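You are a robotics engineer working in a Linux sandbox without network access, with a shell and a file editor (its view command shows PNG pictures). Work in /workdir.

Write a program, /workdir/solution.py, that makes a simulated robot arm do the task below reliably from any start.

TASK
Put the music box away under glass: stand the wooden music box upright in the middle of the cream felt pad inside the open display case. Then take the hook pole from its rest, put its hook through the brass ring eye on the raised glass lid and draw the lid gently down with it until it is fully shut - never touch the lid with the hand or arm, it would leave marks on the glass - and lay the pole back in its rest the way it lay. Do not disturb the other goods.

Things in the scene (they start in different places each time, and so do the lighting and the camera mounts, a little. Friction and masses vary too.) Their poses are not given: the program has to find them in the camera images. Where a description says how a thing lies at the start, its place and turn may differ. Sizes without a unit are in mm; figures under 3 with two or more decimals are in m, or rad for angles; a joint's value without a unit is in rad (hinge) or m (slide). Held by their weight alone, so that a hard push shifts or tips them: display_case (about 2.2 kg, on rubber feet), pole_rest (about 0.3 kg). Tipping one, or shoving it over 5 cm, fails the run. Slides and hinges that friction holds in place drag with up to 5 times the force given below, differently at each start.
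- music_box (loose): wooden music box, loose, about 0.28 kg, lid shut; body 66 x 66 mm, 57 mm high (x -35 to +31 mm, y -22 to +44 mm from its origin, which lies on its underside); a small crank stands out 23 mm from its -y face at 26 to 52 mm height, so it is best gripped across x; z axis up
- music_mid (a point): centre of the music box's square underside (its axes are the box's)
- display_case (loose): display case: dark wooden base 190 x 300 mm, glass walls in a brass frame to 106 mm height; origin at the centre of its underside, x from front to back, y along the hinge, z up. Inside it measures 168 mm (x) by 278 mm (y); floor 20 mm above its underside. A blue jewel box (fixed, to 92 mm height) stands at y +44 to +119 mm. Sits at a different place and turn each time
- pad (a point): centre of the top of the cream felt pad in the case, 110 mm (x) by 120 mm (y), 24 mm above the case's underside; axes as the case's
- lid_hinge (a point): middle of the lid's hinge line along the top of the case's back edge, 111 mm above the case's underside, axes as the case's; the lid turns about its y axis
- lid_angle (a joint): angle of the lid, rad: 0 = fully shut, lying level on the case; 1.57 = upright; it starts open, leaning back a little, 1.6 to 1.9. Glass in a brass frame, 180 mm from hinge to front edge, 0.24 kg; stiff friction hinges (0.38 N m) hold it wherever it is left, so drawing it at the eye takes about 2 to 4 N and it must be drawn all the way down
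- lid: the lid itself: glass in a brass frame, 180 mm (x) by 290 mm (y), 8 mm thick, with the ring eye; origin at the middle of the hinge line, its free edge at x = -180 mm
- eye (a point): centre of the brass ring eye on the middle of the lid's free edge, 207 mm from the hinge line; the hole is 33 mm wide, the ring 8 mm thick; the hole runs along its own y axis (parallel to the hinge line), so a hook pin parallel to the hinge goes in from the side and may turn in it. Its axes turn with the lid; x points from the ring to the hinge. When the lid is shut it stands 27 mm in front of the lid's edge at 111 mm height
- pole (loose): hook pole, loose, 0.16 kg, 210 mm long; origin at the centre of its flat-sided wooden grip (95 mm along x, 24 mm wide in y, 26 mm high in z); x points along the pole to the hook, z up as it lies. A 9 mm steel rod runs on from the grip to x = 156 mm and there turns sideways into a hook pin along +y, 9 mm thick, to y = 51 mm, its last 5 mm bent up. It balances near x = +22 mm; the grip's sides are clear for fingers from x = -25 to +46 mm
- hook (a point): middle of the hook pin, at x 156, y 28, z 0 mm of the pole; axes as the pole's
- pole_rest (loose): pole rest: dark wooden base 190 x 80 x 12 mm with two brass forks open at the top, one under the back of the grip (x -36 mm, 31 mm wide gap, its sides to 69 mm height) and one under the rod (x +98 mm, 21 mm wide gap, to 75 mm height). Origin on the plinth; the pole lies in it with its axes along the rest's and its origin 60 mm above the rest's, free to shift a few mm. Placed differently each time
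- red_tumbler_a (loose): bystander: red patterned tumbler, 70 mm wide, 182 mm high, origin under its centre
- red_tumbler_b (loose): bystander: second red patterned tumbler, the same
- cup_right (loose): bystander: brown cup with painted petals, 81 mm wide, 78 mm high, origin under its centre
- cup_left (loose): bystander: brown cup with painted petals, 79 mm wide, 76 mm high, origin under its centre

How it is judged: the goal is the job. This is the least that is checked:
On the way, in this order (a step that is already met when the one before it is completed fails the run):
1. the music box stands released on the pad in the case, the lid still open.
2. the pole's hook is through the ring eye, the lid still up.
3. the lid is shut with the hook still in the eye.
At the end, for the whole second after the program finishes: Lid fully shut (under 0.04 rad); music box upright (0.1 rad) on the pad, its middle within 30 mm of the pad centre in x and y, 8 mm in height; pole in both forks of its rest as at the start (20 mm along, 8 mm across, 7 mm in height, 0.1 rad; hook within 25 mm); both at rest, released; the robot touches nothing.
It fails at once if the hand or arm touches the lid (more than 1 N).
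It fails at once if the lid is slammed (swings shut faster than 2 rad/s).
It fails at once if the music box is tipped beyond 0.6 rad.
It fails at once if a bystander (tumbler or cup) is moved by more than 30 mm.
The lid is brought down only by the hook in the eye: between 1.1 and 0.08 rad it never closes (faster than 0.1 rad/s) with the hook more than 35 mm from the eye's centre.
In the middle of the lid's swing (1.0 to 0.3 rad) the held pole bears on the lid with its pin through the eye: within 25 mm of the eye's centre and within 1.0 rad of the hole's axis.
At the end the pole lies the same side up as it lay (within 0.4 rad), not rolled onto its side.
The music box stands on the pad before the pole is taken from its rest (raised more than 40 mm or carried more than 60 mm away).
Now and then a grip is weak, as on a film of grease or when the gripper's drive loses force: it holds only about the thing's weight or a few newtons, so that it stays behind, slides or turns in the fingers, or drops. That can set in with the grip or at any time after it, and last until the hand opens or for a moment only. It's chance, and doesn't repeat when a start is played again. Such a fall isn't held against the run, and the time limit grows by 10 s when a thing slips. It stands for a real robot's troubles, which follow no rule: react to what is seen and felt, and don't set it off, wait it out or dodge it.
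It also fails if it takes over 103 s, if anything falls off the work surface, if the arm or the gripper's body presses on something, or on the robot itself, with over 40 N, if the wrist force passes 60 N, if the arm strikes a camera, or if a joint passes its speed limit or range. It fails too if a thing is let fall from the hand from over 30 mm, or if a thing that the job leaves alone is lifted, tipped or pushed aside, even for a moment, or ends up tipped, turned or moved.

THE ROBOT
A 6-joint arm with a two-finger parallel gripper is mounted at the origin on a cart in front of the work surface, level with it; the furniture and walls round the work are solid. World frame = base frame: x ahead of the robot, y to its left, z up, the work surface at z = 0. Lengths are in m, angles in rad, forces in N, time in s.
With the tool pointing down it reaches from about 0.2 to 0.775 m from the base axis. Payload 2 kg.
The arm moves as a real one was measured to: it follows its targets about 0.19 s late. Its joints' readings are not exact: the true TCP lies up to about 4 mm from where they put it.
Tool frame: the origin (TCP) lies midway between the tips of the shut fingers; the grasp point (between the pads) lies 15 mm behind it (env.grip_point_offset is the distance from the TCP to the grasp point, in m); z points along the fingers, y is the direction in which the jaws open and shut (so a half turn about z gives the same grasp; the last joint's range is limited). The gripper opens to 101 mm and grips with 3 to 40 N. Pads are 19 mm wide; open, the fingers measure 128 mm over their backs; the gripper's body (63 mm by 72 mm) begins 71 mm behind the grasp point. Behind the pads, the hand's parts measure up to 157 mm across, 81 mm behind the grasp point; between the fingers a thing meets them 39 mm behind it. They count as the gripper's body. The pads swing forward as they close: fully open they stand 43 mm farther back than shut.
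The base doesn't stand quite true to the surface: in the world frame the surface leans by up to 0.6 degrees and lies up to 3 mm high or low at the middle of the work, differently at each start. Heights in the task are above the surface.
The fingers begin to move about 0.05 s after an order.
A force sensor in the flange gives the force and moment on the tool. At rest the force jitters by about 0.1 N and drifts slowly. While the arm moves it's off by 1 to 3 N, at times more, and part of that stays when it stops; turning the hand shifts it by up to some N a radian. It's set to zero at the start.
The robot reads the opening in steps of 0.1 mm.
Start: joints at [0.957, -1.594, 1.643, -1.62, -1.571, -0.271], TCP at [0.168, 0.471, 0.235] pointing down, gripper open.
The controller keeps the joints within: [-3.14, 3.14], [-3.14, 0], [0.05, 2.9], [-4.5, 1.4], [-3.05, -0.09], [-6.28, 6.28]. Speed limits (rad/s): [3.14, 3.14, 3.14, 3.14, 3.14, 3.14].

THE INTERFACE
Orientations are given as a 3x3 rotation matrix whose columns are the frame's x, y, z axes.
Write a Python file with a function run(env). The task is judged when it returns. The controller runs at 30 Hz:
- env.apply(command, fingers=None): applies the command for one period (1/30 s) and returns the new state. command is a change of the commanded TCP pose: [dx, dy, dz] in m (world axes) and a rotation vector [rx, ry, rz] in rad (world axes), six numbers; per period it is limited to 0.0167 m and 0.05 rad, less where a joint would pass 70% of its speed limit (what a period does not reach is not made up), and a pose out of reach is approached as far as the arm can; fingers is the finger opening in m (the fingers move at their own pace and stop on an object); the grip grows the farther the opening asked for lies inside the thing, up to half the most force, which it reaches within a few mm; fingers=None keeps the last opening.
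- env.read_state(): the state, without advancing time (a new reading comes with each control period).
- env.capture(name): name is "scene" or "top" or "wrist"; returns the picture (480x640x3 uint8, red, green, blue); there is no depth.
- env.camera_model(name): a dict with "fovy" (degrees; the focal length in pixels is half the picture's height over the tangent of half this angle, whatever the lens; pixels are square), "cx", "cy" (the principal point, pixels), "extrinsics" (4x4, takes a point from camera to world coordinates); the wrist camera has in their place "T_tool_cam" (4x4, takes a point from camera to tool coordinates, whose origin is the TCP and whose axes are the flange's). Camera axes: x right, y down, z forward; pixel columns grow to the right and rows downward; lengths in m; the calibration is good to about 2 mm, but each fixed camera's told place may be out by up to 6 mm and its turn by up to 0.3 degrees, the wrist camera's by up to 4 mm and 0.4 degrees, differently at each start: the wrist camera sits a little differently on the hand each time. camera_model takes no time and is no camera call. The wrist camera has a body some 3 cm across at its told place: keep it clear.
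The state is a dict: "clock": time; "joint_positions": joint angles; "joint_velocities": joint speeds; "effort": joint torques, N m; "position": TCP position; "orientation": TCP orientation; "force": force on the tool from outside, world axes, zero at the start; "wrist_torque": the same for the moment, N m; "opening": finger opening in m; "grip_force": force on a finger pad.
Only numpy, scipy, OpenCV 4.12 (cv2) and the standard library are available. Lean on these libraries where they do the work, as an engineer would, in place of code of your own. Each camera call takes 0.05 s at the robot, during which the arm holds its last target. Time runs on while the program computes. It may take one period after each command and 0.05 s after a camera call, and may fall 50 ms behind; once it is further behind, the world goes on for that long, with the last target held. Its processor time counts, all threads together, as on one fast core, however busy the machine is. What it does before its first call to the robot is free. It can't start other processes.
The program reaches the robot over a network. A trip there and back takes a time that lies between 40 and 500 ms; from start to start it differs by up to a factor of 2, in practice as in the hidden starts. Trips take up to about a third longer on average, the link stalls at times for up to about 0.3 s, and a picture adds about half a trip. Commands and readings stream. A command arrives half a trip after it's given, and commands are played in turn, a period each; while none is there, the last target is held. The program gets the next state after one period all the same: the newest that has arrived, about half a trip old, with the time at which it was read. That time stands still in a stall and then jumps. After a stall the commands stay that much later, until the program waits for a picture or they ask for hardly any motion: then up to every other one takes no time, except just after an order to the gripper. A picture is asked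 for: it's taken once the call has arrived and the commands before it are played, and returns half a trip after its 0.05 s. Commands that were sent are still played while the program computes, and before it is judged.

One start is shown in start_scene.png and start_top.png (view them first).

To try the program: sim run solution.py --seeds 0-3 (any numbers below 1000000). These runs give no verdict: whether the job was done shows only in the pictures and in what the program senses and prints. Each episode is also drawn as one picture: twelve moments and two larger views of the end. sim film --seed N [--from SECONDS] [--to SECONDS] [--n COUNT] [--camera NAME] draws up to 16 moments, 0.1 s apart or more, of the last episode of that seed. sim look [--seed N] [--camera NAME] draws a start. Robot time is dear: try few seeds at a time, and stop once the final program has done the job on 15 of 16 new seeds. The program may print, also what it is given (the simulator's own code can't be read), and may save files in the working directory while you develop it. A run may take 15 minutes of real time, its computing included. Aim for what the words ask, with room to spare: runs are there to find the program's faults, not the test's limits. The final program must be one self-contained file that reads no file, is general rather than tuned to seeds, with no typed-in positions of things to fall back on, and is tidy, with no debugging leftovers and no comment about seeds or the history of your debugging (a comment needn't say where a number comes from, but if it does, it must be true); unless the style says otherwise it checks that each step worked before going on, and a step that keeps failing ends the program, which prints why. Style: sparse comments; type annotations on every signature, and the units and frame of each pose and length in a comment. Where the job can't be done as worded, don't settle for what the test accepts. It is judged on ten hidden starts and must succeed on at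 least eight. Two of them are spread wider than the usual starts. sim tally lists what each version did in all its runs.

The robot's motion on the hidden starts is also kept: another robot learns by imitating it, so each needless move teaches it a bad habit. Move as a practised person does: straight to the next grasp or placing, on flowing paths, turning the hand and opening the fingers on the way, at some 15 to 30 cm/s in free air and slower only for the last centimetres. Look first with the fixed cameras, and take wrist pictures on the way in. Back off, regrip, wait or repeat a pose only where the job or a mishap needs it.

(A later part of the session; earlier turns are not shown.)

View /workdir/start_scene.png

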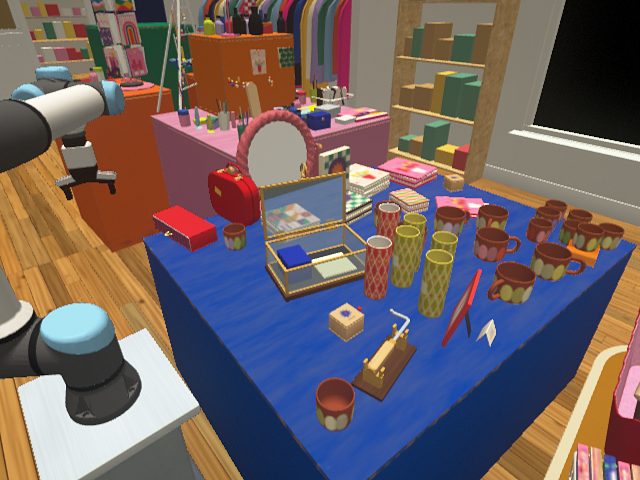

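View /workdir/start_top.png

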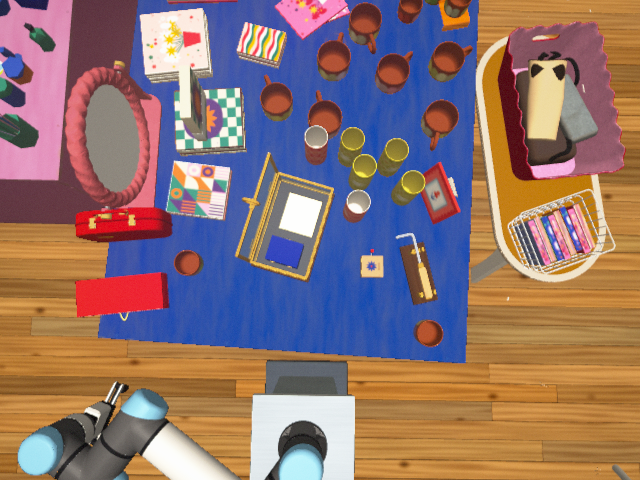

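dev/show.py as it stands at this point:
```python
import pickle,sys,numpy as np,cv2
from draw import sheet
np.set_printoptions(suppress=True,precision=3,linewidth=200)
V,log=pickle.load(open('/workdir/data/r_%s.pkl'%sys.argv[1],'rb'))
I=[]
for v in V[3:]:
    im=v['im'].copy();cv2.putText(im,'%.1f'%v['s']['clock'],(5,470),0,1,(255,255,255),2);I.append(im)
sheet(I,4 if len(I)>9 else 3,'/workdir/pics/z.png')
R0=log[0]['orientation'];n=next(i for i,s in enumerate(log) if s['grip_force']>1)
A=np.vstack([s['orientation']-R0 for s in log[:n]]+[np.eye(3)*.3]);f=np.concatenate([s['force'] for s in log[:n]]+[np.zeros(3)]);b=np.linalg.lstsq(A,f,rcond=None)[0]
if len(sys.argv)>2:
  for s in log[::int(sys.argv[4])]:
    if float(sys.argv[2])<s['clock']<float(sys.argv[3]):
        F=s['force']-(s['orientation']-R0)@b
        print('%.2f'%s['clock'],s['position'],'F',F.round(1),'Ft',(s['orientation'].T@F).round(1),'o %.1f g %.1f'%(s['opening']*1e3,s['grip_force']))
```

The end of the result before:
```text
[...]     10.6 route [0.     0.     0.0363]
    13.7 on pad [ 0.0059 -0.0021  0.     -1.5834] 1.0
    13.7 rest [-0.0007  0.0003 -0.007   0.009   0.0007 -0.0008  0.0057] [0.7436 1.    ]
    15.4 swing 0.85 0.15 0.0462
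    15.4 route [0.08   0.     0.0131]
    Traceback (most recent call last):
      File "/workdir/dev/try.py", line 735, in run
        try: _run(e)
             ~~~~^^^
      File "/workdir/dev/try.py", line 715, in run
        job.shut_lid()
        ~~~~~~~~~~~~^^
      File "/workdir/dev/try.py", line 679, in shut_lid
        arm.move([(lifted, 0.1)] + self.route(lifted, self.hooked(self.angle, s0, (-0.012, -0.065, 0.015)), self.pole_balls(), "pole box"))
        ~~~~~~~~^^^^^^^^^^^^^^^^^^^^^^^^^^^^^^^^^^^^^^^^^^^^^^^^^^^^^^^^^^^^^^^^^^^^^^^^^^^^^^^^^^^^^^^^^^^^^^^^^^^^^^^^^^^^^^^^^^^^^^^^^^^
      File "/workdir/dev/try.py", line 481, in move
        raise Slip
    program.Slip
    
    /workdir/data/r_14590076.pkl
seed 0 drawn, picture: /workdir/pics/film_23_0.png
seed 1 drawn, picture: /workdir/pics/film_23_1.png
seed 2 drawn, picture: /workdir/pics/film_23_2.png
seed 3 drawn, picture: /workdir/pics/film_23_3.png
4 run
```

```bash
cd /workdir; python3 dev/show.py 14590076 14.5 18 2; sim film --seed 3 --from 15.4 --to 17.7 --n 12 --camera wrist; python3 dev/show.py 14604899 18 38 5
```

View /workdir/pics/z.png

```text
14.54 [ 0.561 -0.273  0.09 ] F [-1.3 -0.8 -0.4] Ft [-1.4  0.6 -0.6] o 46.0 g 0.0
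14.61 [ 0.564 -0.272  0.081] F [-1.1 -1.6 -0.6] Ft [-1.4  1.5 -0.4] o 46.0 g 0.0
14.68 [ 0.567 -0.272  0.073] F [-0.9 -1.5 -1. ] Ft [-1.4  1.4  0.1] o 46.0 g 0.0
14.74 [ 0.569 -0.272  0.067] F [-1.9  0.4  0. ] Ft [-1.4 -0.6 -1.2] o 46.0 g 0.0
14.81 [ 0.57  -0.271  0.061] F [-0.5 -1.3 -0.1] Ft [-0.6  1.3 -0.4] o 46.0 g 0.0
14.88 [ 0.572 -0.271  0.056] F [-1.3 -1.  -0.1] Ft [-1.1  0.8 -0.8] o 46.0 g 0.0
14.94 [ 0.573 -0.271  0.052] F [-1.5 -0.8 -0.4] Ft [-1.4  0.6 -0.7] o 46.0 g 0.0
15.01 [ 0.574 -0.271  0.048] F [-1.5 -1.6 -0.8] Ft [-1.8  1.4 -0.5] o 46.0 g 0.0
15.07 [ 0.574 -0.271  0.045] F [-1.4 -1.8 -0.4] Ft [-1.5  1.6 -0.7] o 46.0 g 0.0
15.14 [ 0.575 -0.271  0.043] F [-0.7 -0.6  0.1] Ft [-0.6  0.5 -0.6] o 46.0 g 0.0
15.21 [ 0.575 -0.271  0.042] F [-1.2 -0.8 -0.1] Ft [-1.   0.6 -0.7] o 42.0 g 0.0
15.28 [ 0.575 -0.271  0.041] F [-1.1 -0.9 -0.1] Ft [-1.   0.7 -0.7] o 33.6 g 0.0
15.34 [ 0.575 -0.271  0.041] F [-0.4  0.8  0.9] Ft [ 0.4 -0.8 -0.8] o 25.1 g 0.1
15.41 [ 0.576 -0.271  0.041] F [-1.7 -0.6  2.5] Ft [ 0.2  0.3 -3.1] o 23.5 g 20.4
15.47 [ 0.576 -0.271  0.041] F [-1.9 -0.6  2.6] Ft [ 0.2  0.3 -3.3] o 23.5 g 20.5
15.54 [ 0.576 -0.271  0.041] F [-0.6 -1.1  1.7] Ft [ 0.5  1.1 -1.7] o 23.5 g 20.4
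15.61 [ 0.576 -0.271  0.041] F [-0.6 -1.   0.3] Ft [-0.4  0.9 -0.7] o 23.9 g 5.8
15.68 [ 0.576 -0.271  0.041] F [-0.4 -1.  -0.5] Ft [-0.7  1.   0. ] o 23.9 g 5.3
15.74 [ 0.575 -0.271  0.041] F [-0.1 -1.1 -0.9] Ft [-0.7  1.1  0.6] o 23.9 g 5.2
15.81 [ 0.575 -0.271  0.042] F [-0.4 -1.3 -1.1] Ft [-1.2  1.2  0.5] o 23.9 g 5.1
15.88 [ 0.575 -0.271  0.045] F [-0.8 -1.4 -1.7] Ft [-1.9  1.3  0.7] o 23.9 g 4.9
15.94 [ 0.575 -0.271  0.049] F [-0.5 -1.4 -1.6] Ft [-1.5  1.4  0.8] o 23.9 g 4.4
16.01 [ 0.575 -0.271  0.054] F [-0.9 -1.6 -2.1] Ft [-2.2  1.4  0.9] o 23.9 g 4.7
16.07 [ 0.575 -0.271  0.06 ] F [-2.3 -0.9 -3.4] Ft [-4.   0.6  1. ] o 23.7 g 4.7
16.14 [ 0.575 -0.27   0.066] F [-1.6 -1.5 -1.5] Ft [-2.3  1.3  0. ] o 23.6 g 4.7
16.21 [ 0.575 -0.269  0.073] F [-0.2 -2.  -1. ] Ft [-1.   2.   0.5] o 22.3 g 3.5
picture: /workdir/pics/part_0_3.png
18.02 [0.579 0.113 0.277] F [-1.1  0.1 -2.3] Ft [-2.2 -1.   0.9] o 23.5 g 20.1
18.43 [0.581 0.122 0.28 ] F [-0.8 -1.5 -1.8] Ft [-2.4 -0.1 -0.5] o 23.5 g 20.1
18.58 [0.581 0.123 0.28 ] F [-0.6 -1.6 -1.6] Ft [-2.3  0.2 -0.6] o 23.5 g 20.1
18.77 [0.579 0.125 0.277] F [-0.5 -1.4 -1.2] Ft [-1.8  0.1 -0.6] o 23.5 g 20.1
18.93 [0.575 0.131 0.27 ] F [ 0.4 -1.2 -1.5] Ft [-1.7  0.9  0.1] o 23.5 g 20.1
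19.09 [0.569 0.137 0.264] F [-0.4 -1.5 -2.3] Ft [-2.8  0.3  0. ] o 23.5 g 20.1
19.26 [0.561 0.142 0.262] F [-1.  -0.9 -2. ] Ft [-2.4 -0.5  0. ] o 23.5 g 20.1
19.43 [0.552 0.147 0.261] F [-0.4 -0.6 -1.8] Ft [-1.9 -0.1  0.4] o 23.5 g 20.1
19.59 [0.544 0.151 0.261] F [-0.  -0.1 -2.1] Ft [-1.8  0.1  1. ] o 23.5 g 20.1
19.76 [0.535 0.155 0.261] F [-0.6 -0.9 -1.7] Ft [-2.  -0.1  0. ] o 23.5 g 20.1
19.93 [0.527 0.154 0.26 ] F [-0.5 -0.6 -1.1] Ft [-1.3 -0.1 -0. ] o 23.5 g 20.1
20.09 [0.522 0.147 0.26 ] F [4.4 4.2 0.3] Ft [3.3 2.1 4.7] o 23.5 g 19.6
20.26 [0.517 0.137 0.259] F [3.5 4.1 1.2] Ft [3.7 1.4 3.8] o 23.5 g 19.7
20.43 [0.511 0.127 0.258] F [3.2 4.3 0.4] Ft [3.  1.  4.4] o 23.5 g 19.6
20.59 [0.506 0.116 0.256] F [ 2.8  4.4 -0.3] Ft [2.2 0.7 4.7] o 23.5 g 19.6
20.76 [0.501 0.106 0.254] F [ 0.8  4.1 -0.5] Ft [ 1.4 -1.1  3.8] o 23.5 g 19.6
20.93 [0.497 0.095 0.252] F [ 0.5  3.6 -0.7] Ft [ 1.  -1.1  3.4] o 23.5 g 19.7
21.10 [0.491 0.085 0.25 ] F [2.1 4.  0.6] Ft [2.5 0.2 3.8] o 23.5 g 19.7
21.27 [0.486 0.074 0.248] F [2.1 4.  0.3] Ft [2.2 0.1 3.9] o 23.5 g 19.7
21.43 [0.481 0.064 0.245] F [ 1.4  4.4 -0.5] Ft [ 1.6 -0.7  4.4] o 23.5 g 19.6
21.59 [0.477 0.054 0.243] F [ 1.4  4.  -0.8] Ft [ 1.1 -0.5  4.1] o 23.5 g 19.6
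21.76 [0.472 0.044 0.239] F [1.8 4.6 0.5] Ft [ 2.6 -0.4  4.2] o 23.5 g 19.6
21.93 [0.467 0.035 0.235] F [1.6 4.2 1.5] Ft [ 3.3 -0.3  3.3] o 23.5 g 19.7
22.09 [0.463 0.025 0.23 ] F [1.3 3.  0.4] Ft [ 1.8 -0.2  2.7] o 23.5 g 19.7
22.26 [0.458 0.016 0.224] F [0.7 3.4 0.4] Ft [ 1.8 -0.8  2.9] o 23.5 g 19.7
22.43 [0.454 0.007 0.218] F [ 1.7  4.2 -0.4] Ft [ 1.7 -0.3  4.2] o 23.5 g 19.6
22.59 [ 0.45  -0.002  0.212] F [0.6 3.8 0.1] Ft [ 1.7 -1.1  3.3] o 23.5 g 19.6
22.75 [ 0.446 -0.009  0.205] F [ 1.3  3.9 -0.2] Ft [ 1.6 -0.5  3.7] o 23.5 g 19.6
22.93 [ 0.444 -0.014  0.201] F [1.1 3.7 0.1] Ft [ 1.8 -0.6  3.4] o 23.5 g 19.7
23.32 [ 0.444 -0.015  0.2  ] F [1.1 2.8 0.2] Ft [ 1.5 -0.2  2.6] o 23.5 g 19.7
23.49 [ 0.443 -0.015  0.201] F [ 1.2  3.6 -0.2] Ft [ 1.5 -0.4  3.5] o 23.5 g 19.7
23.66 [ 0.442 -0.018  0.206] F [-0.1  0.5 -2.2] Ft [-1.8 -0.3  1.4] o 23.5 g 20.0
23.82 [ 0.44  -0.022  0.219] F [ 1.7 -0.6 -1.8] Ft [-1.3  1.8  1.3] o 23.5 g 20.1
23.99 [ 0.437 -0.026  0.239] F [-0.5 -0.8 -0.9] Ft [-1.2 -0.1  0. ] o 23.5 g 20.1
24.06 [ 0.437 -0.027  0.247] F [-0.9  0.4 -1.8] Ft [-1.2 -1.   1.4] o 23.5 g 20.1
24.32 [ 0.438 -0.025  0.277] F [0.1 0.9 1.7] Ft [ 1.5 -0.4 -1.2] o 23.5 g 20.1
24.50 [ 0.438 -0.025  0.284] F [-0.8 -0.8 -1.8] Ft [-1.6 -0.4  1.3] o 23.5 g 20.1
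24.66 [ 0.44  -0.02   0.298] F [-0.3  1.3  0.7] Ft [ 1.1 -0.8 -0.4] o 23.5 g 20.2
24.82 [ 0.444 -0.011  0.316] F [-0.4 -0.1 -1. ] Ft [-0.3 -0.3  1. ] o 23.5 g 20.4
24.99 [0.45  0.001 0.334] F [-1.  -1.5  1.2] Ft [-1.9 -0.3 -1. ] o 23.5 g 20.5
25.16 [0.457 0.016 0.349] F [-0.8 -1.6  3.6] Ft [-2.8 -0.1 -2.9] o 23.5 g 20.6
25.32 [0.465 0.033 0.361] F [-2.5 -2.3  6.8] Ft [-6.  -1.3 -4.6] o 23.5 g 20.8
25.49 [0.475 0.053 0.37 ] F [-0.9 -0.6  7.7] Ft [-5.5 -0.6 -5.5] o 23.5 g 20.8
25.67 [0.483 0.068 0.372] F [-3.  -0.2  6.8] Ft [-5.9 -2.6 -3.6] o 23.5 g 20.8
25.82 [0.484 0.069 0.368] F [-2.4  0.1  5.4] Ft [-4.7 -2.2 -2.9] o 23.5 g 20.9
25.99 [0.481 0.064 0.361] F [-1.9  0.7  5.1] Ft [-4.  -2.  -3.1] o 23.5 g 20.7
26.16 [0.478 0.057 0.352] F [ 0.4 -0.6  2.6] Ft [-2.3  0.6 -1.4] o 23.5 g 20.6
26.32 [0.475 0.051 0.343] F [-0.7 -0.1  3.6] Ft [-3.  -0.6 -2. ] o 23.5 g 20.5
26.50 [0.472 0.045 0.333] F [-0.7  0.6  3.9] Ft [-2.9 -0.8 -2.7] o 23.5 g 20.5
26.66 [0.47  0.04  0.323] F [-0.4  1.9  3.6] Ft [-1.8 -1.2 -3.5] o 23.5 g 20.5
26.82 [0.468 0.035 0.313] F [-1.3  0.   2.5] Ft [-2.3 -1.2 -1.1] o 23.5 g 20.5
26.92 [0.467 0.033 0.307] F [-0.1  1.3  2. ] Ft [-0.8 -0.6 -2.2] o 23.5 g 20.5
27.16 [0.464 0.027 0.291] F [-0.1  0.1  2.6] Ft [-2.  -0.2 -1.7] o 23.5 g 20.5
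27.32 [0.462 0.024 0.28 ] F [0.6 1.3 1.8] Ft [-0.5 -0.1 -2.3] o 23.5 g 20.4
27.49 [0.461 0.021 0.269] F [-0.2  1.   3. ] Ft [-1.8 -0.6 -2.6] o 23.5 g 20.4
27.66 [0.46  0.019 0.257] F [-0.2  0.8  2.2] Ft [-1.3 -0.5 -1.8] o 23.5 g 20.4
27.83 [0.459 0.018 0.245] F [-0.5  1.4  1.9] Ft [-0.8 -1.  -2.1] o 23.5 g 20.4
27.99 [0.459 0.017 0.235] F [0.  0.8 1.8] Ft [-0.9 -0.4 -1.7] o 23.5 g 20.5
28.16 [0.459 0.017 0.229] F [0.6 1.  1.4] Ft [-0.3  0.1 -1.8] o 23.5 g 20.5
29.06 [0.459 0.016 0.223] F [0.4 1.1 4.3] Ft [-2.5 -0.1 -3.6] o 23.5 g 20.6
29.23 [0.459 0.016 0.223] F [0.5 0.9 4.9] Ft [-3.1  0.1 -3.9] o 23.5 g 20.7
29.39 [0.458 0.015 0.222] F [-0.8  1.2 10.9] Ft [-7.9 -1.1 -7.6] o 23.5 g 21.7
29.56 [0.458 0.014 0.222] F [-0.9  1.9 14.6] Ft [-10.3  -1.6 -10.4] o 23.5 g 22.7
29.73 [0.458 0.014 0.222] F [-0.8  2.  15.5] Ft [-11.   -1.4 -11.1] o 23.5 g 23.0
29.90 [0.458 0.014 0.222] F [-0.7  2.2 20.2] Ft [-14.3  -1.4 -14.3] o 23.5 g 24.0
30.06 [0.458 0.014 0.222] F [-0.2  1.8 22.6] Ft [-16.3  -0.8 -15.7] o 23.5 g 24.7
30.15 [0.458 0.014 0.222] F [-0.4  1.6 22.9] Ft [-16.7  -0.8 -15.7] o 23.5 g 24.8
30.39 [0.459 0.014 0.221] F [ 0.6  1.3 27. ] Ft [-19.7   0.3 -18.5] o 23.5 g 26.1
30.56 [0.459 0.014 0.221] F [ 0.9  0.9 28.7] Ft [-21.2   0.8 -19.4] o 23.5 g 26.8
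30.73 [0.459 0.014 0.221] F [ 1.1  0.9 29. ] Ft [-21.4   0.9 -19.7] o 23.5 g 27.0
30.90 [0.458 0.014 0.222] F [ 0.3  0.9 17.7] Ft [-12.9   0.1 -12.1] o 23.5 g 24.6
31.06 [0.458 0.015 0.224] F [-0.   0.6 -2.9] Ft [ 2.6 -0.3  1.5] o 23.5 g 20.6
31.22 [0.46  0.014 0.23 ] F [ 0.3  0.9 -2.6] Ft [ 2.6 -0.1  1. ] o 23.5 g 20.6
31.39 [0.467 0.011 0.233] F [-0.8  1.1 -2.3] Ft [ 2.2 -1.3  0.9] o 23.5 g 20.6
31.56 [0.476 0.006 0.234] F [-0.5  0.7 -2.3] Ft [ 2.  -0.8  1.2] o 23.5 g 20.6
31.73 [0.487 0.001 0.234] F [-0.1  1.5 -1.6] Ft [ 2.1 -0.8  0. ] o 23.5 g 20.6
31.89 [ 0.496 -0.003  0.237] F [-0.2  0.7 -3.3] Ft [ 2.9 -0.5  1.7] o 23.5 g 20.6
32.06 [ 0.501 -0.006  0.252] F [-0.1  1.7 -2.5] Ft [ 2.9 -0.9  0.5] o 23.5 g 20.6
32.23 [ 0.503 -0.007  0.271] F [-0.   0.9 -2.4] Ft [ 2.4 -0.4  1. ] o 23.5 g 20.6
32.39 [ 0.503 -0.007  0.281] F [ 0.2  1.1 -2.2] Ft [ 2.4 -0.3  0.6] o 23.5 g 20.6
32.56 [ 0.504 -0.008  0.282] F [-0.1  1.5 -2.6] Ft [ 2.8 -0.8  0.7] o 23.5 g 20.6
32.72 [ 0.507 -0.018  0.276] F [ 1.1  2.3 -0.8] Ft [ 2.4 -0.1 -1.3] o 23.5 g 20.6
32.89 [ 0.512 -0.043  0.261] F [ 2.1 -0.1 -3. ] Ft [2.8 1.6 1.8] o 23.5 g 20.6
33.06 [ 0.511 -0.07   0.247] F [ 0.6  1.3 -1.6] Ft [ 2.  -0.5  0.5] o 23.5 g 20.6
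33.23 [ 0.505 -0.096  0.235] F [ 2.8  1.7 -2.6] Ft [4.  0.3 1.3] o 23.5 g 20.6
33.39 [ 0.5   -0.123  0.223] F [-2.1  1.6 -0.5] Ft [-0.6 -2.6  0.1] o 23.5 g 20.5
33.56 [ 0.504 -0.152  0.211] F [ 0.1 -0.5 -0.9] Ft [-0.1  0.3  1. ] o 23.5 g 20.5
33.73 [ 0.524 -0.185  0.199] F [-1.8  1.2 -1.9] Ft [-1.3 -2.2  1.3] o 23.5 g 20.5
33.89 [ 0.549 -0.22   0.187] F [ 0.7 -1.5  0.4] Ft [ 0.3  1.7 -0.1] o 23.5 g 20.6
34.06 [ 0.572 -0.255  0.172] F [ 1.3 -0.8  0.2] Ft [1.  1.1 0.4] o 23.5 g 20.6
34.23 [ 0.587 -0.285  0.144] F [ 0.2 -0.9 -1.4] Ft [-0.7  0.8  1.3] o 23.5 g 20.6
34.39 [ 0.595 -0.306  0.113] F [-1.8 -1.4 -3.2] Ft [-3.5  1.2  1.5] o 23.5 g 20.6
34.80 [ 0.598 -0.318  0.093] F [-0.3  0.4 -1.3] Ft [-1.1 -0.4  0.8] o 23.5 g 20.6
34.98 [ 0.598 -0.319  0.093] F [-0.1  0.  -1.3] Ft [-0.9 -0.   0.9] o 23.5 g 20.6
35.13 [ 0.598 -0.319  0.092] F [ 0.3 -0.2 -1.2] Ft [-0.5  0.2  1.1] o 23.5 g 20.6
35.29 [ 0.598 -0.319  0.087] F [-1.5 -0.1 -0.3] Ft [-1.3  0.  -0.7] o 23.5 g 20.6
35.47 [ 0.598 -0.319  0.077] F [-1.2 -0.9 -0.9] Ft [-1.5  0.9 -0.1] o 23.5 g 20.6
35.63 [ 0.598 -0.319  0.068] F [ 0.2  0.3 -1.6] Ft [-0.8 -0.3  1.4] o 23.5 g 20.6
35.80 [ 0.598 -0.319  0.06 ] F [-0.3 -0.  -1.4] Ft [-1.1 -0.   0.9] o 23.5 g 20.6
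35.97 [ 0.598 -0.319  0.053] F [-0.1 -0.1 -0.7] Ft [-0.5  0.1  0.5] o 23.5 g 20.6
36.13 [ 0.598 -0.319  0.047] F [-0.6 -0.1 -1.1] Ft [-1.2  0.1  0.5] o 23.5 g 20.6
36.30 [ 0.598 -0.319  0.045] F [-0.8  0.6  2.6] Ft [ 1.  -0.6 -2.5] o 23.5 g 21.1
36.47 [ 0.598 -0.319  0.044] F [-0.3  0.3  0.1] Ft [-0.2 -0.3 -0.3] o 33.8 g 0.0
36.63 [ 0.598 -0.319  0.044] F [-0.4  0.4  0.3] Ft [-0.1 -0.4 -0.5] o 46.0 g 0.0
36.80 [ 0.597 -0.319  0.045] F [-0.1  0.2 -0.1] Ft [-0.1 -0.2  0. ] o 46.0 g 0.0
36.97 [ 0.594 -0.319  0.054] F [ 0.3  0.2 -1.2] Ft [-0.5 -0.2  1.1] o 46.0 g 0.0
37.13 [ 0.586 -0.32   0.077] F [-0.5 -1.  -1.1] Ft [-1.1  1.   0.5] o 46.0 g 0.0
37.31 [ 0.576 -0.32   0.107] F [ 0.2 -1.2  0. ] Ft [0.2 1.2 0.1] o 46.0 g 0.0
37.47 [ 0.569 -0.32   0.126] F [-0.7 -0.2 -0.6] Ft [-0.9  0.2  0.1] o 46.0 g 0.0
```

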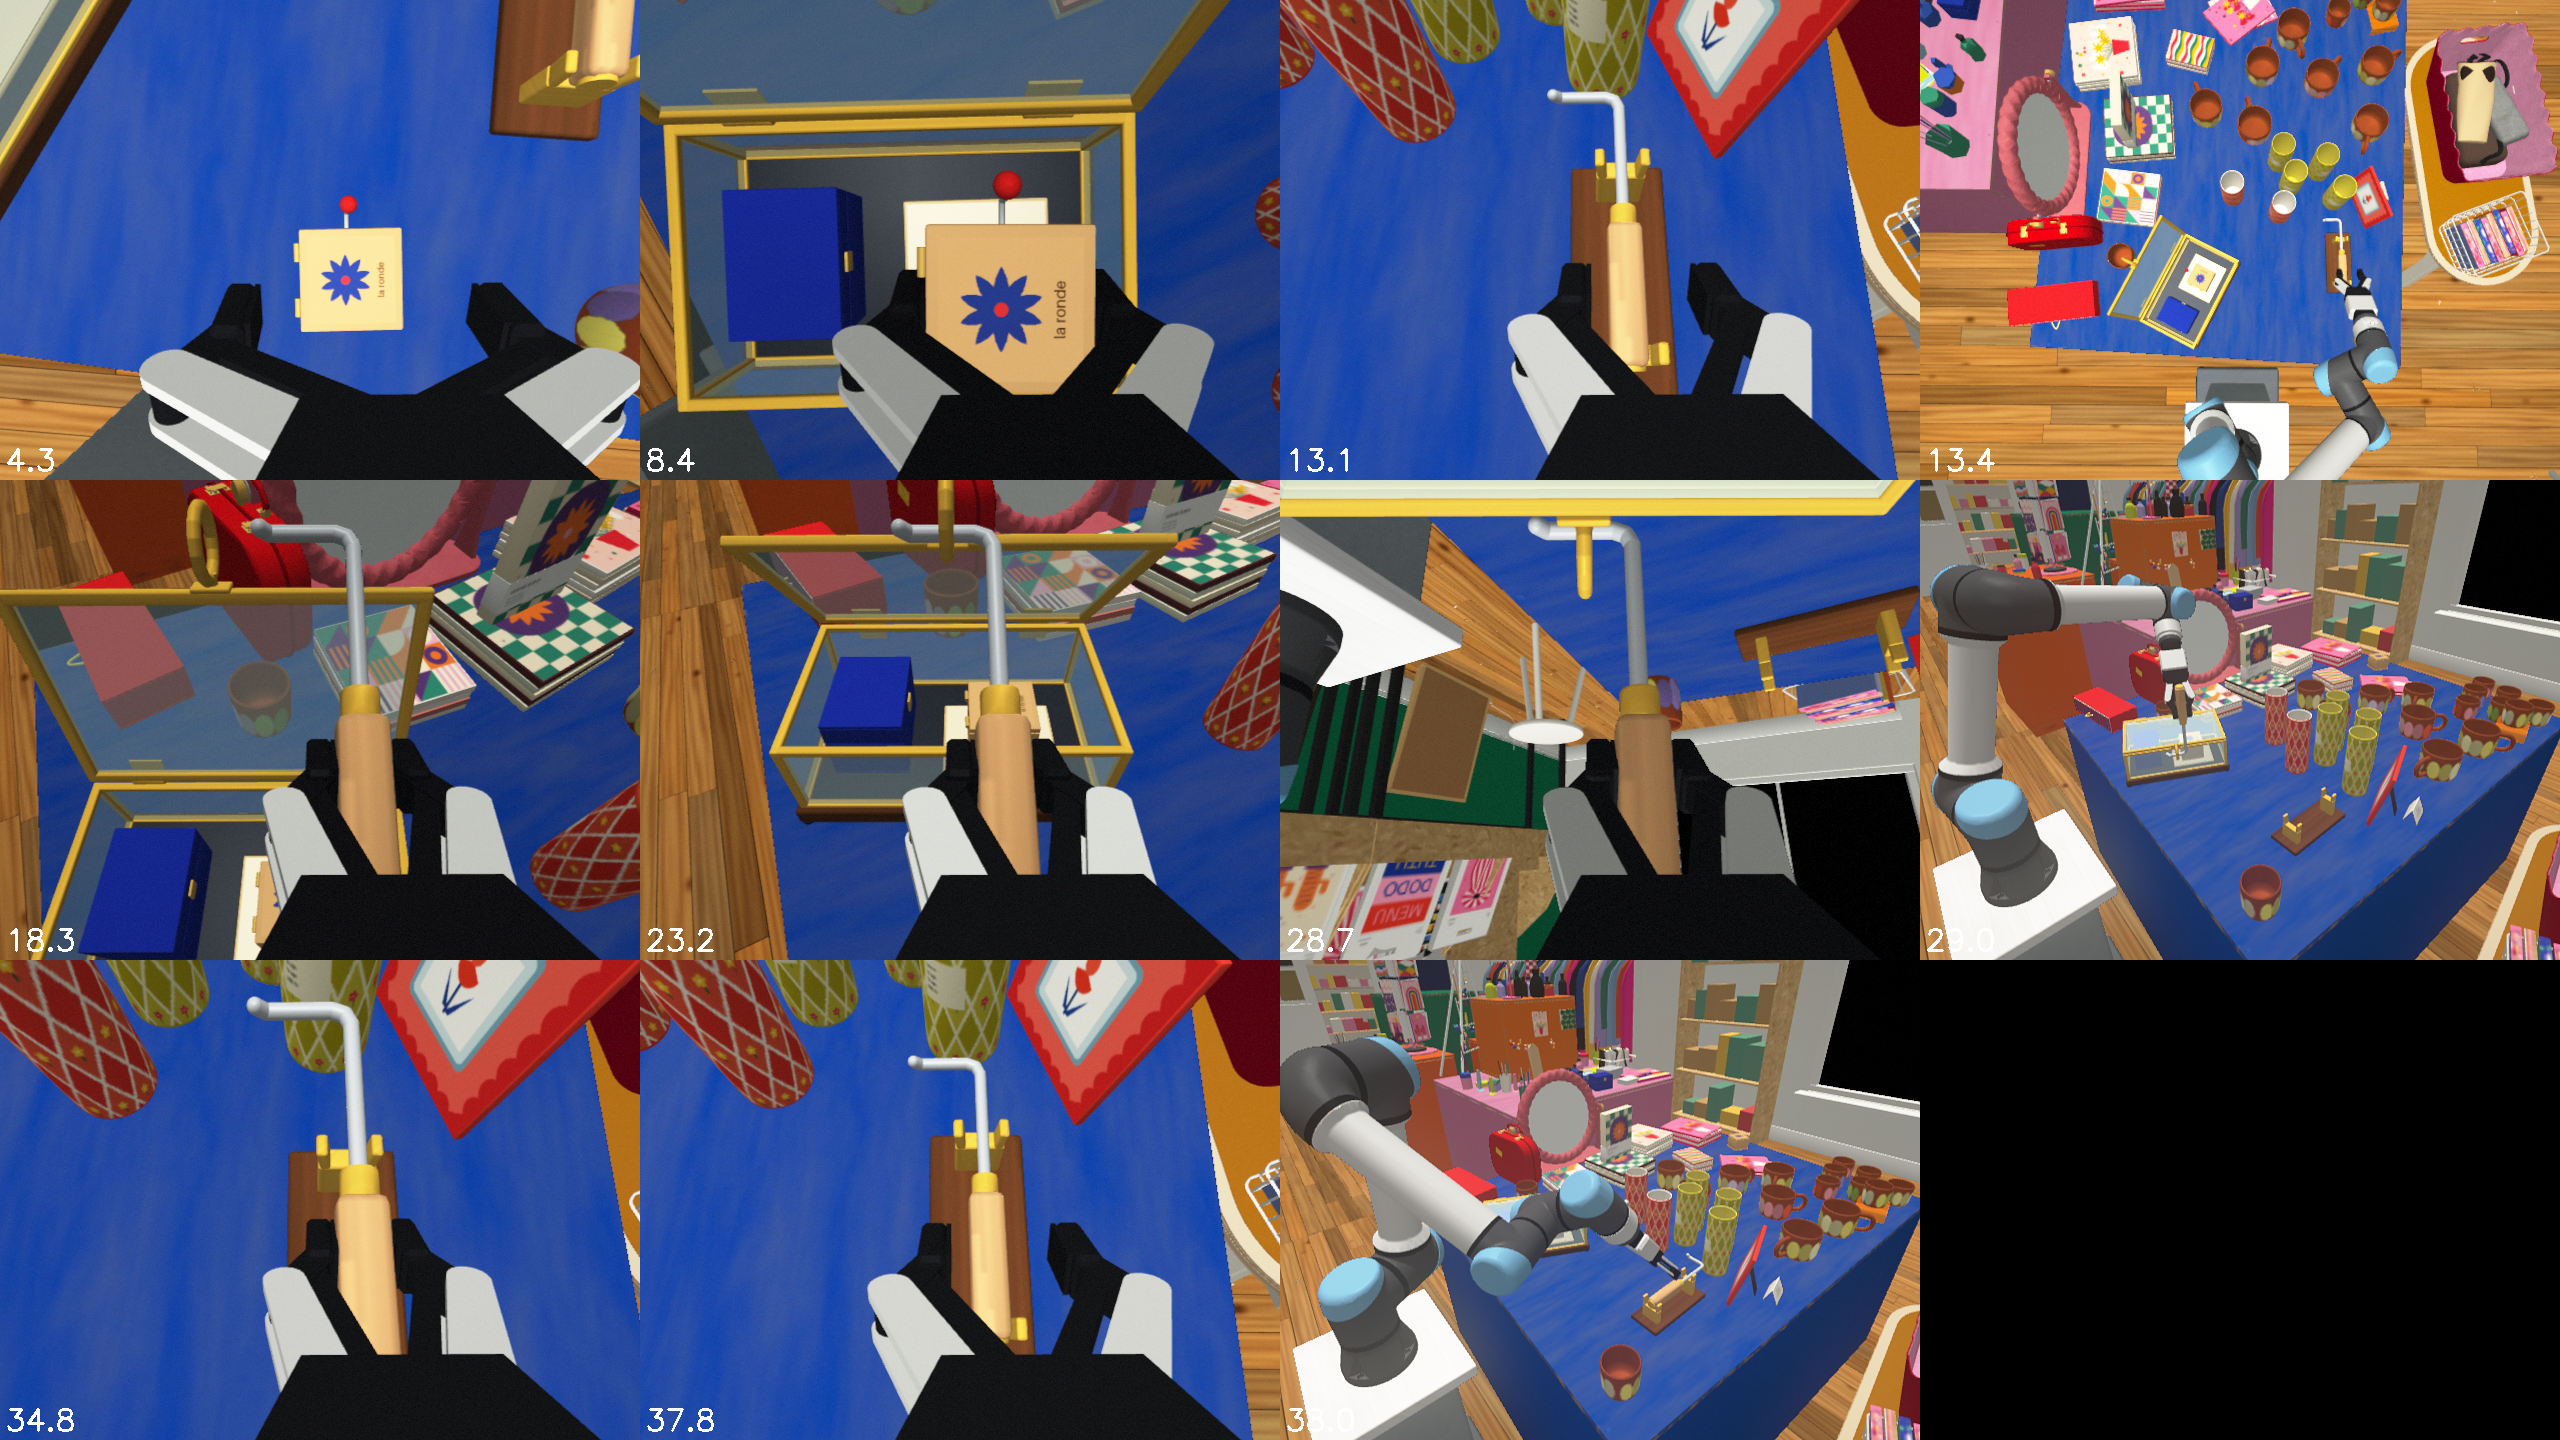

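```bash
cd /workdir; for r in 14590076 14604899 14604012 14603003; do echo $r; python3 dev/show.py $r 4 12 1 | awk '{s=$0; gsub(/[][]/," "); if ($8>3 || $8<-7) print s}' | head -14; done
```

View /workdir/pics/part_0_3.png

```text
14590076
6.01 [ 0.539 -0.151  0.012] F [-1.1 -1.4  6. ] Ft [ 1.3 -1.6 -5.9] o 66.1 g 4.4
6.04 [ 0.539 -0.151  0.012] F [-1.8 -0.6  5.9] Ft [ 2.3 -1.9 -5.5] o 65.8 g 22.3
6.08 [ 0.539 -0.151  0.012] F [-2.2 -0.3  6.3] Ft [ 2.8 -2.1 -5.7] o 65.8 g 22.2
6.10 [ 0.539 -0.151  0.012] F [-2.3 -0.2  6.3] Ft [ 2.9 -2.2 -5.6] o 65.8 g 22.2
6.13 [ 0.539 -0.151  0.012] F [-2.3  0.   6.6] Ft [ 3.2 -2.1 -5.8] o 65.8 g 22.2
6.17 [ 0.539 -0.151  0.012] F [-2.4  0.2  6.7] Ft [ 3.4 -2.1 -5.9] o 65.8 g 22.2
6.20 [ 0.539 -0.151  0.012] F [-2.4 -0.   6.9] Ft [ 3.3 -2.2 -6.1] o 65.8 g 22.2
6.23 [ 0.539 -0.151  0.012] F [-2.6 -0.1  6.8] Ft [ 3.3 -2.4 -6.1] o 65.8 g 22.2
6.27 [ 0.539 -0.151  0.012] F [-2.4  0.1  6.6] Ft [ 3.3 -2.2 -5.8] o 65.8 g 22.2
6.30 [ 0.539 -0.151  0.012] F [-2.2 -0.2  5.9] Ft [ 2.8 -2.1 -5.3] o 65.8 g 22.2
10.29 [0.525 0.16  0.037] F [-3.8 -2.9 12.8] Ft [  0.8  -2.9 -13.3] o 65.7 g 25.2
10.32 [0.526 0.16  0.037] F [-5.3 -2.5 17.4] Ft [  2.4  -4.5 -17.6] o 65.7 g 24.8
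10.36 [0.526 0.16  0.037] F [-6.3 -3.  21.8] Ft [  3.3  -5.3 -22. ] o 65.7 g 24.7
10.39 [0.526 0.16  0.037] F [-6.8 -2.4 23.5] Ft [  4.3  -5.9 -23.4] o 65.7 g 24.5
14604899
5.71 [ 0.386 -0.179  0.017] F [-1.5  0.4 11.1] Ft [  2.5  -0.5 -10.9] o 65.7 g 18.3
5.74 [ 0.386 -0.179  0.017] F [-1.8  1.2  7.4] Ft [ 1.  -1.4 -7.5] o 65.7 g 23.6
5.78 [ 0.386 -0.179  0.017] F [-2.6  1.5  9.1] Ft [ 0.9 -1.8 -9.3] o 65.7 g 23.8
5.82 [ 0.386 -0.179  0.017] F [-2.5  1.8  9.3] Ft [ 1.  -2.1 -9.5] o 65.7 g 23.8
5.83 [ 0.386 -0.179  0.017] F [-2.7  1.7  9.2] Ft [ 0.8 -2.  -9.5] o 65.7 g 23.8
5.88 [ 0.386 -0.179  0.017] F [-2.8  1.7  9.8] Ft [  0.9  -2.  -10.1] o 65.7 g 23.9
5.91 [ 0.386 -0.179  0.017] F [-2.8  1.9  9.7] Ft [  0.9  -2.2 -10. ] o 65.7 g 23.9
5.94 [ 0.386 -0.179  0.017] F [-2.4  1.6  8.9] Ft [ 1.  -1.9 -9.1] o 65.7 g 23.9
5.97 [ 0.386 -0.179  0.017] F [-0.5  0.7  5.9] Ft [ 1.6 -0.8 -5.7] o 65.7 g 23.5
14604012
5.08 [ 0.485 -0.014  0.014] F [-1.3 -0.8  6.5] Ft [ 1.5 -1.2 -6.4] o 65.7 g 21.8
5.10 [ 0.485 -0.014  0.014] F [-1.8 -0.7  7.9] Ft [ 2.  -1.8 -7.7] o 65.7 g 21.9
5.14 [ 0.485 -0.014  0.014] F [-2.3 -0.9  9.6] Ft [ 2.4 -2.3 -9.3] o 65.7 g 22.1
5.17 [ 0.485 -0.014  0.014] F [-2.7 -0.8 10. ] Ft [ 2.6 -2.6 -9.7] o 65.7 g 22.1
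5.21 [ 0.485 -0.014  0.014] F [-2.7 -0.9 10.5] Ft [  2.7  -2.7 -10.1] o 65.7 g 22.2
5.24 [ 0.485 -0.014  0.014] F [-3.1 -0.7 10.4] Ft [  2.8  -3.  -10.1] o 65.7 g 22.2
5.28 [ 0.485 -0.014  0.014] F [-2.3 -0.7  9.8] Ft [ 2.7 -2.3 -9.5] o 65.7 g 22.2
5.31 [ 0.485 -0.014  0.014] F [-1.7 -0.5  6.8] Ft [ 1.8 -1.7 -6.6] o 65.7 g 21.9
14603003
5.29 [ 0.489 -0.028  0.014] F [-2.7  0.3  7. ] Ft [-0.  -0.8 -7.5] o 65.7 g 24.7
5.33 [ 0.489 -0.028  0.014] F [-2.5  0.3  7.6] Ft [ 0.3 -0.8 -7.9] o 65.7 g 24.6
5.36 [ 0.489 -0.028  0.014] F [-2.8  0.4  7.8] Ft [ 0.2 -0.9 -8.2] o 65.7 g 24.7
5.39 [ 0.489 -0.028  0.014] F [-2.9  0.4  8. ] Ft [ 0.1 -1.  -8.5] o 65.7 g 24.7
5.42 [ 0.489 -0.028  0.014] F [-3.   0.6  8.3] Ft [ 0.2 -1.1 -8.7] o 65.7 g 24.7
5.46 [ 0.489 -0.028  0.014] F [-2.9  0.6  8.3] Ft [ 0.3 -1.2 -8.7] o 65.7 g 24.7
5.49 [ 0.489 -0.028  0.014] F [-2.9  0.6  8.4] Ft [ 0.3 -1.2 -8.8] o 65.7 g 24.7
5.53 [ 0.489 -0.028  0.014] F [-2.3  0.4  6.9] Ft [ 0.4 -0.9 -7.2] o 65.7 g 24.7
5.56 [ 0.489 -0.028  0.014] F [0.4 0.5 3.3] Ft [ 1.6 -0.4 -2.9] o 65.7 g 24.2
9.46 [0.669 0.08  0.039] F [-1.2 -0.6  3.5] Ft [ 0.2 -0.9 -3.6] o 65.7 g 24.3
9.49 [0.669 0.08  0.039] F [-1.8 -0.8  4.1] Ft [-0.  -1.3 -4.3] o 65.7 g 24.4
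9.53 [0.67  0.08  0.039] F [-2.2 -1.1  4.7] Ft [-0.2 -1.5 -5. ] o 65.7 g 24.5
```

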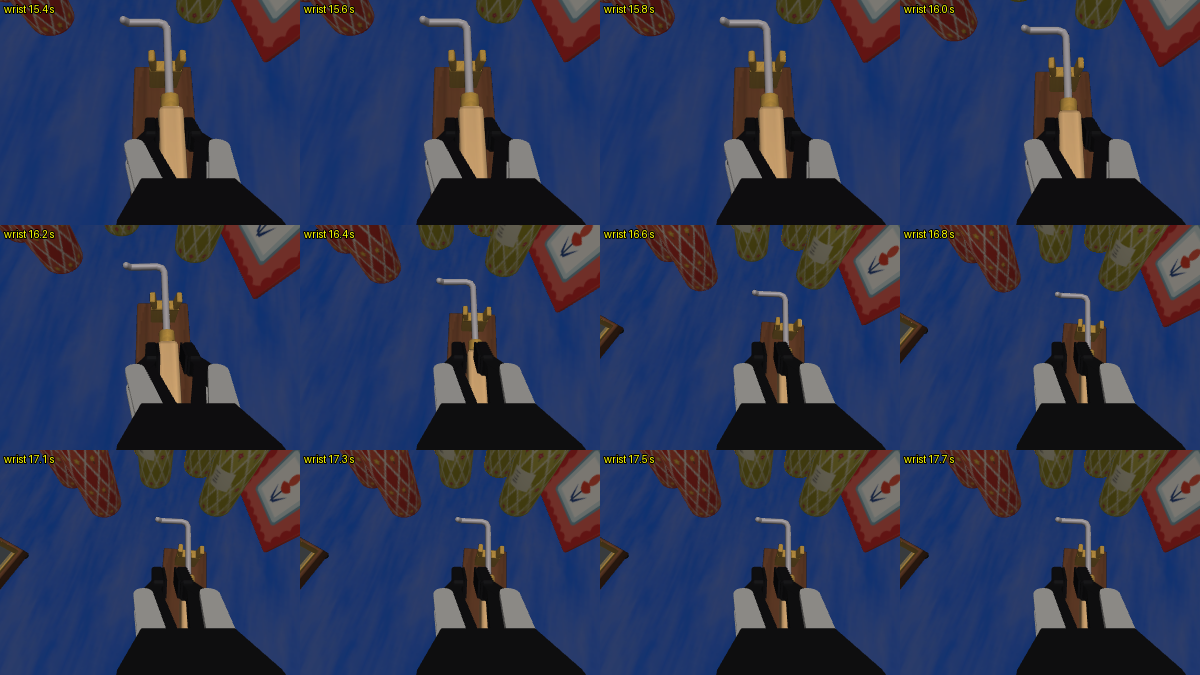

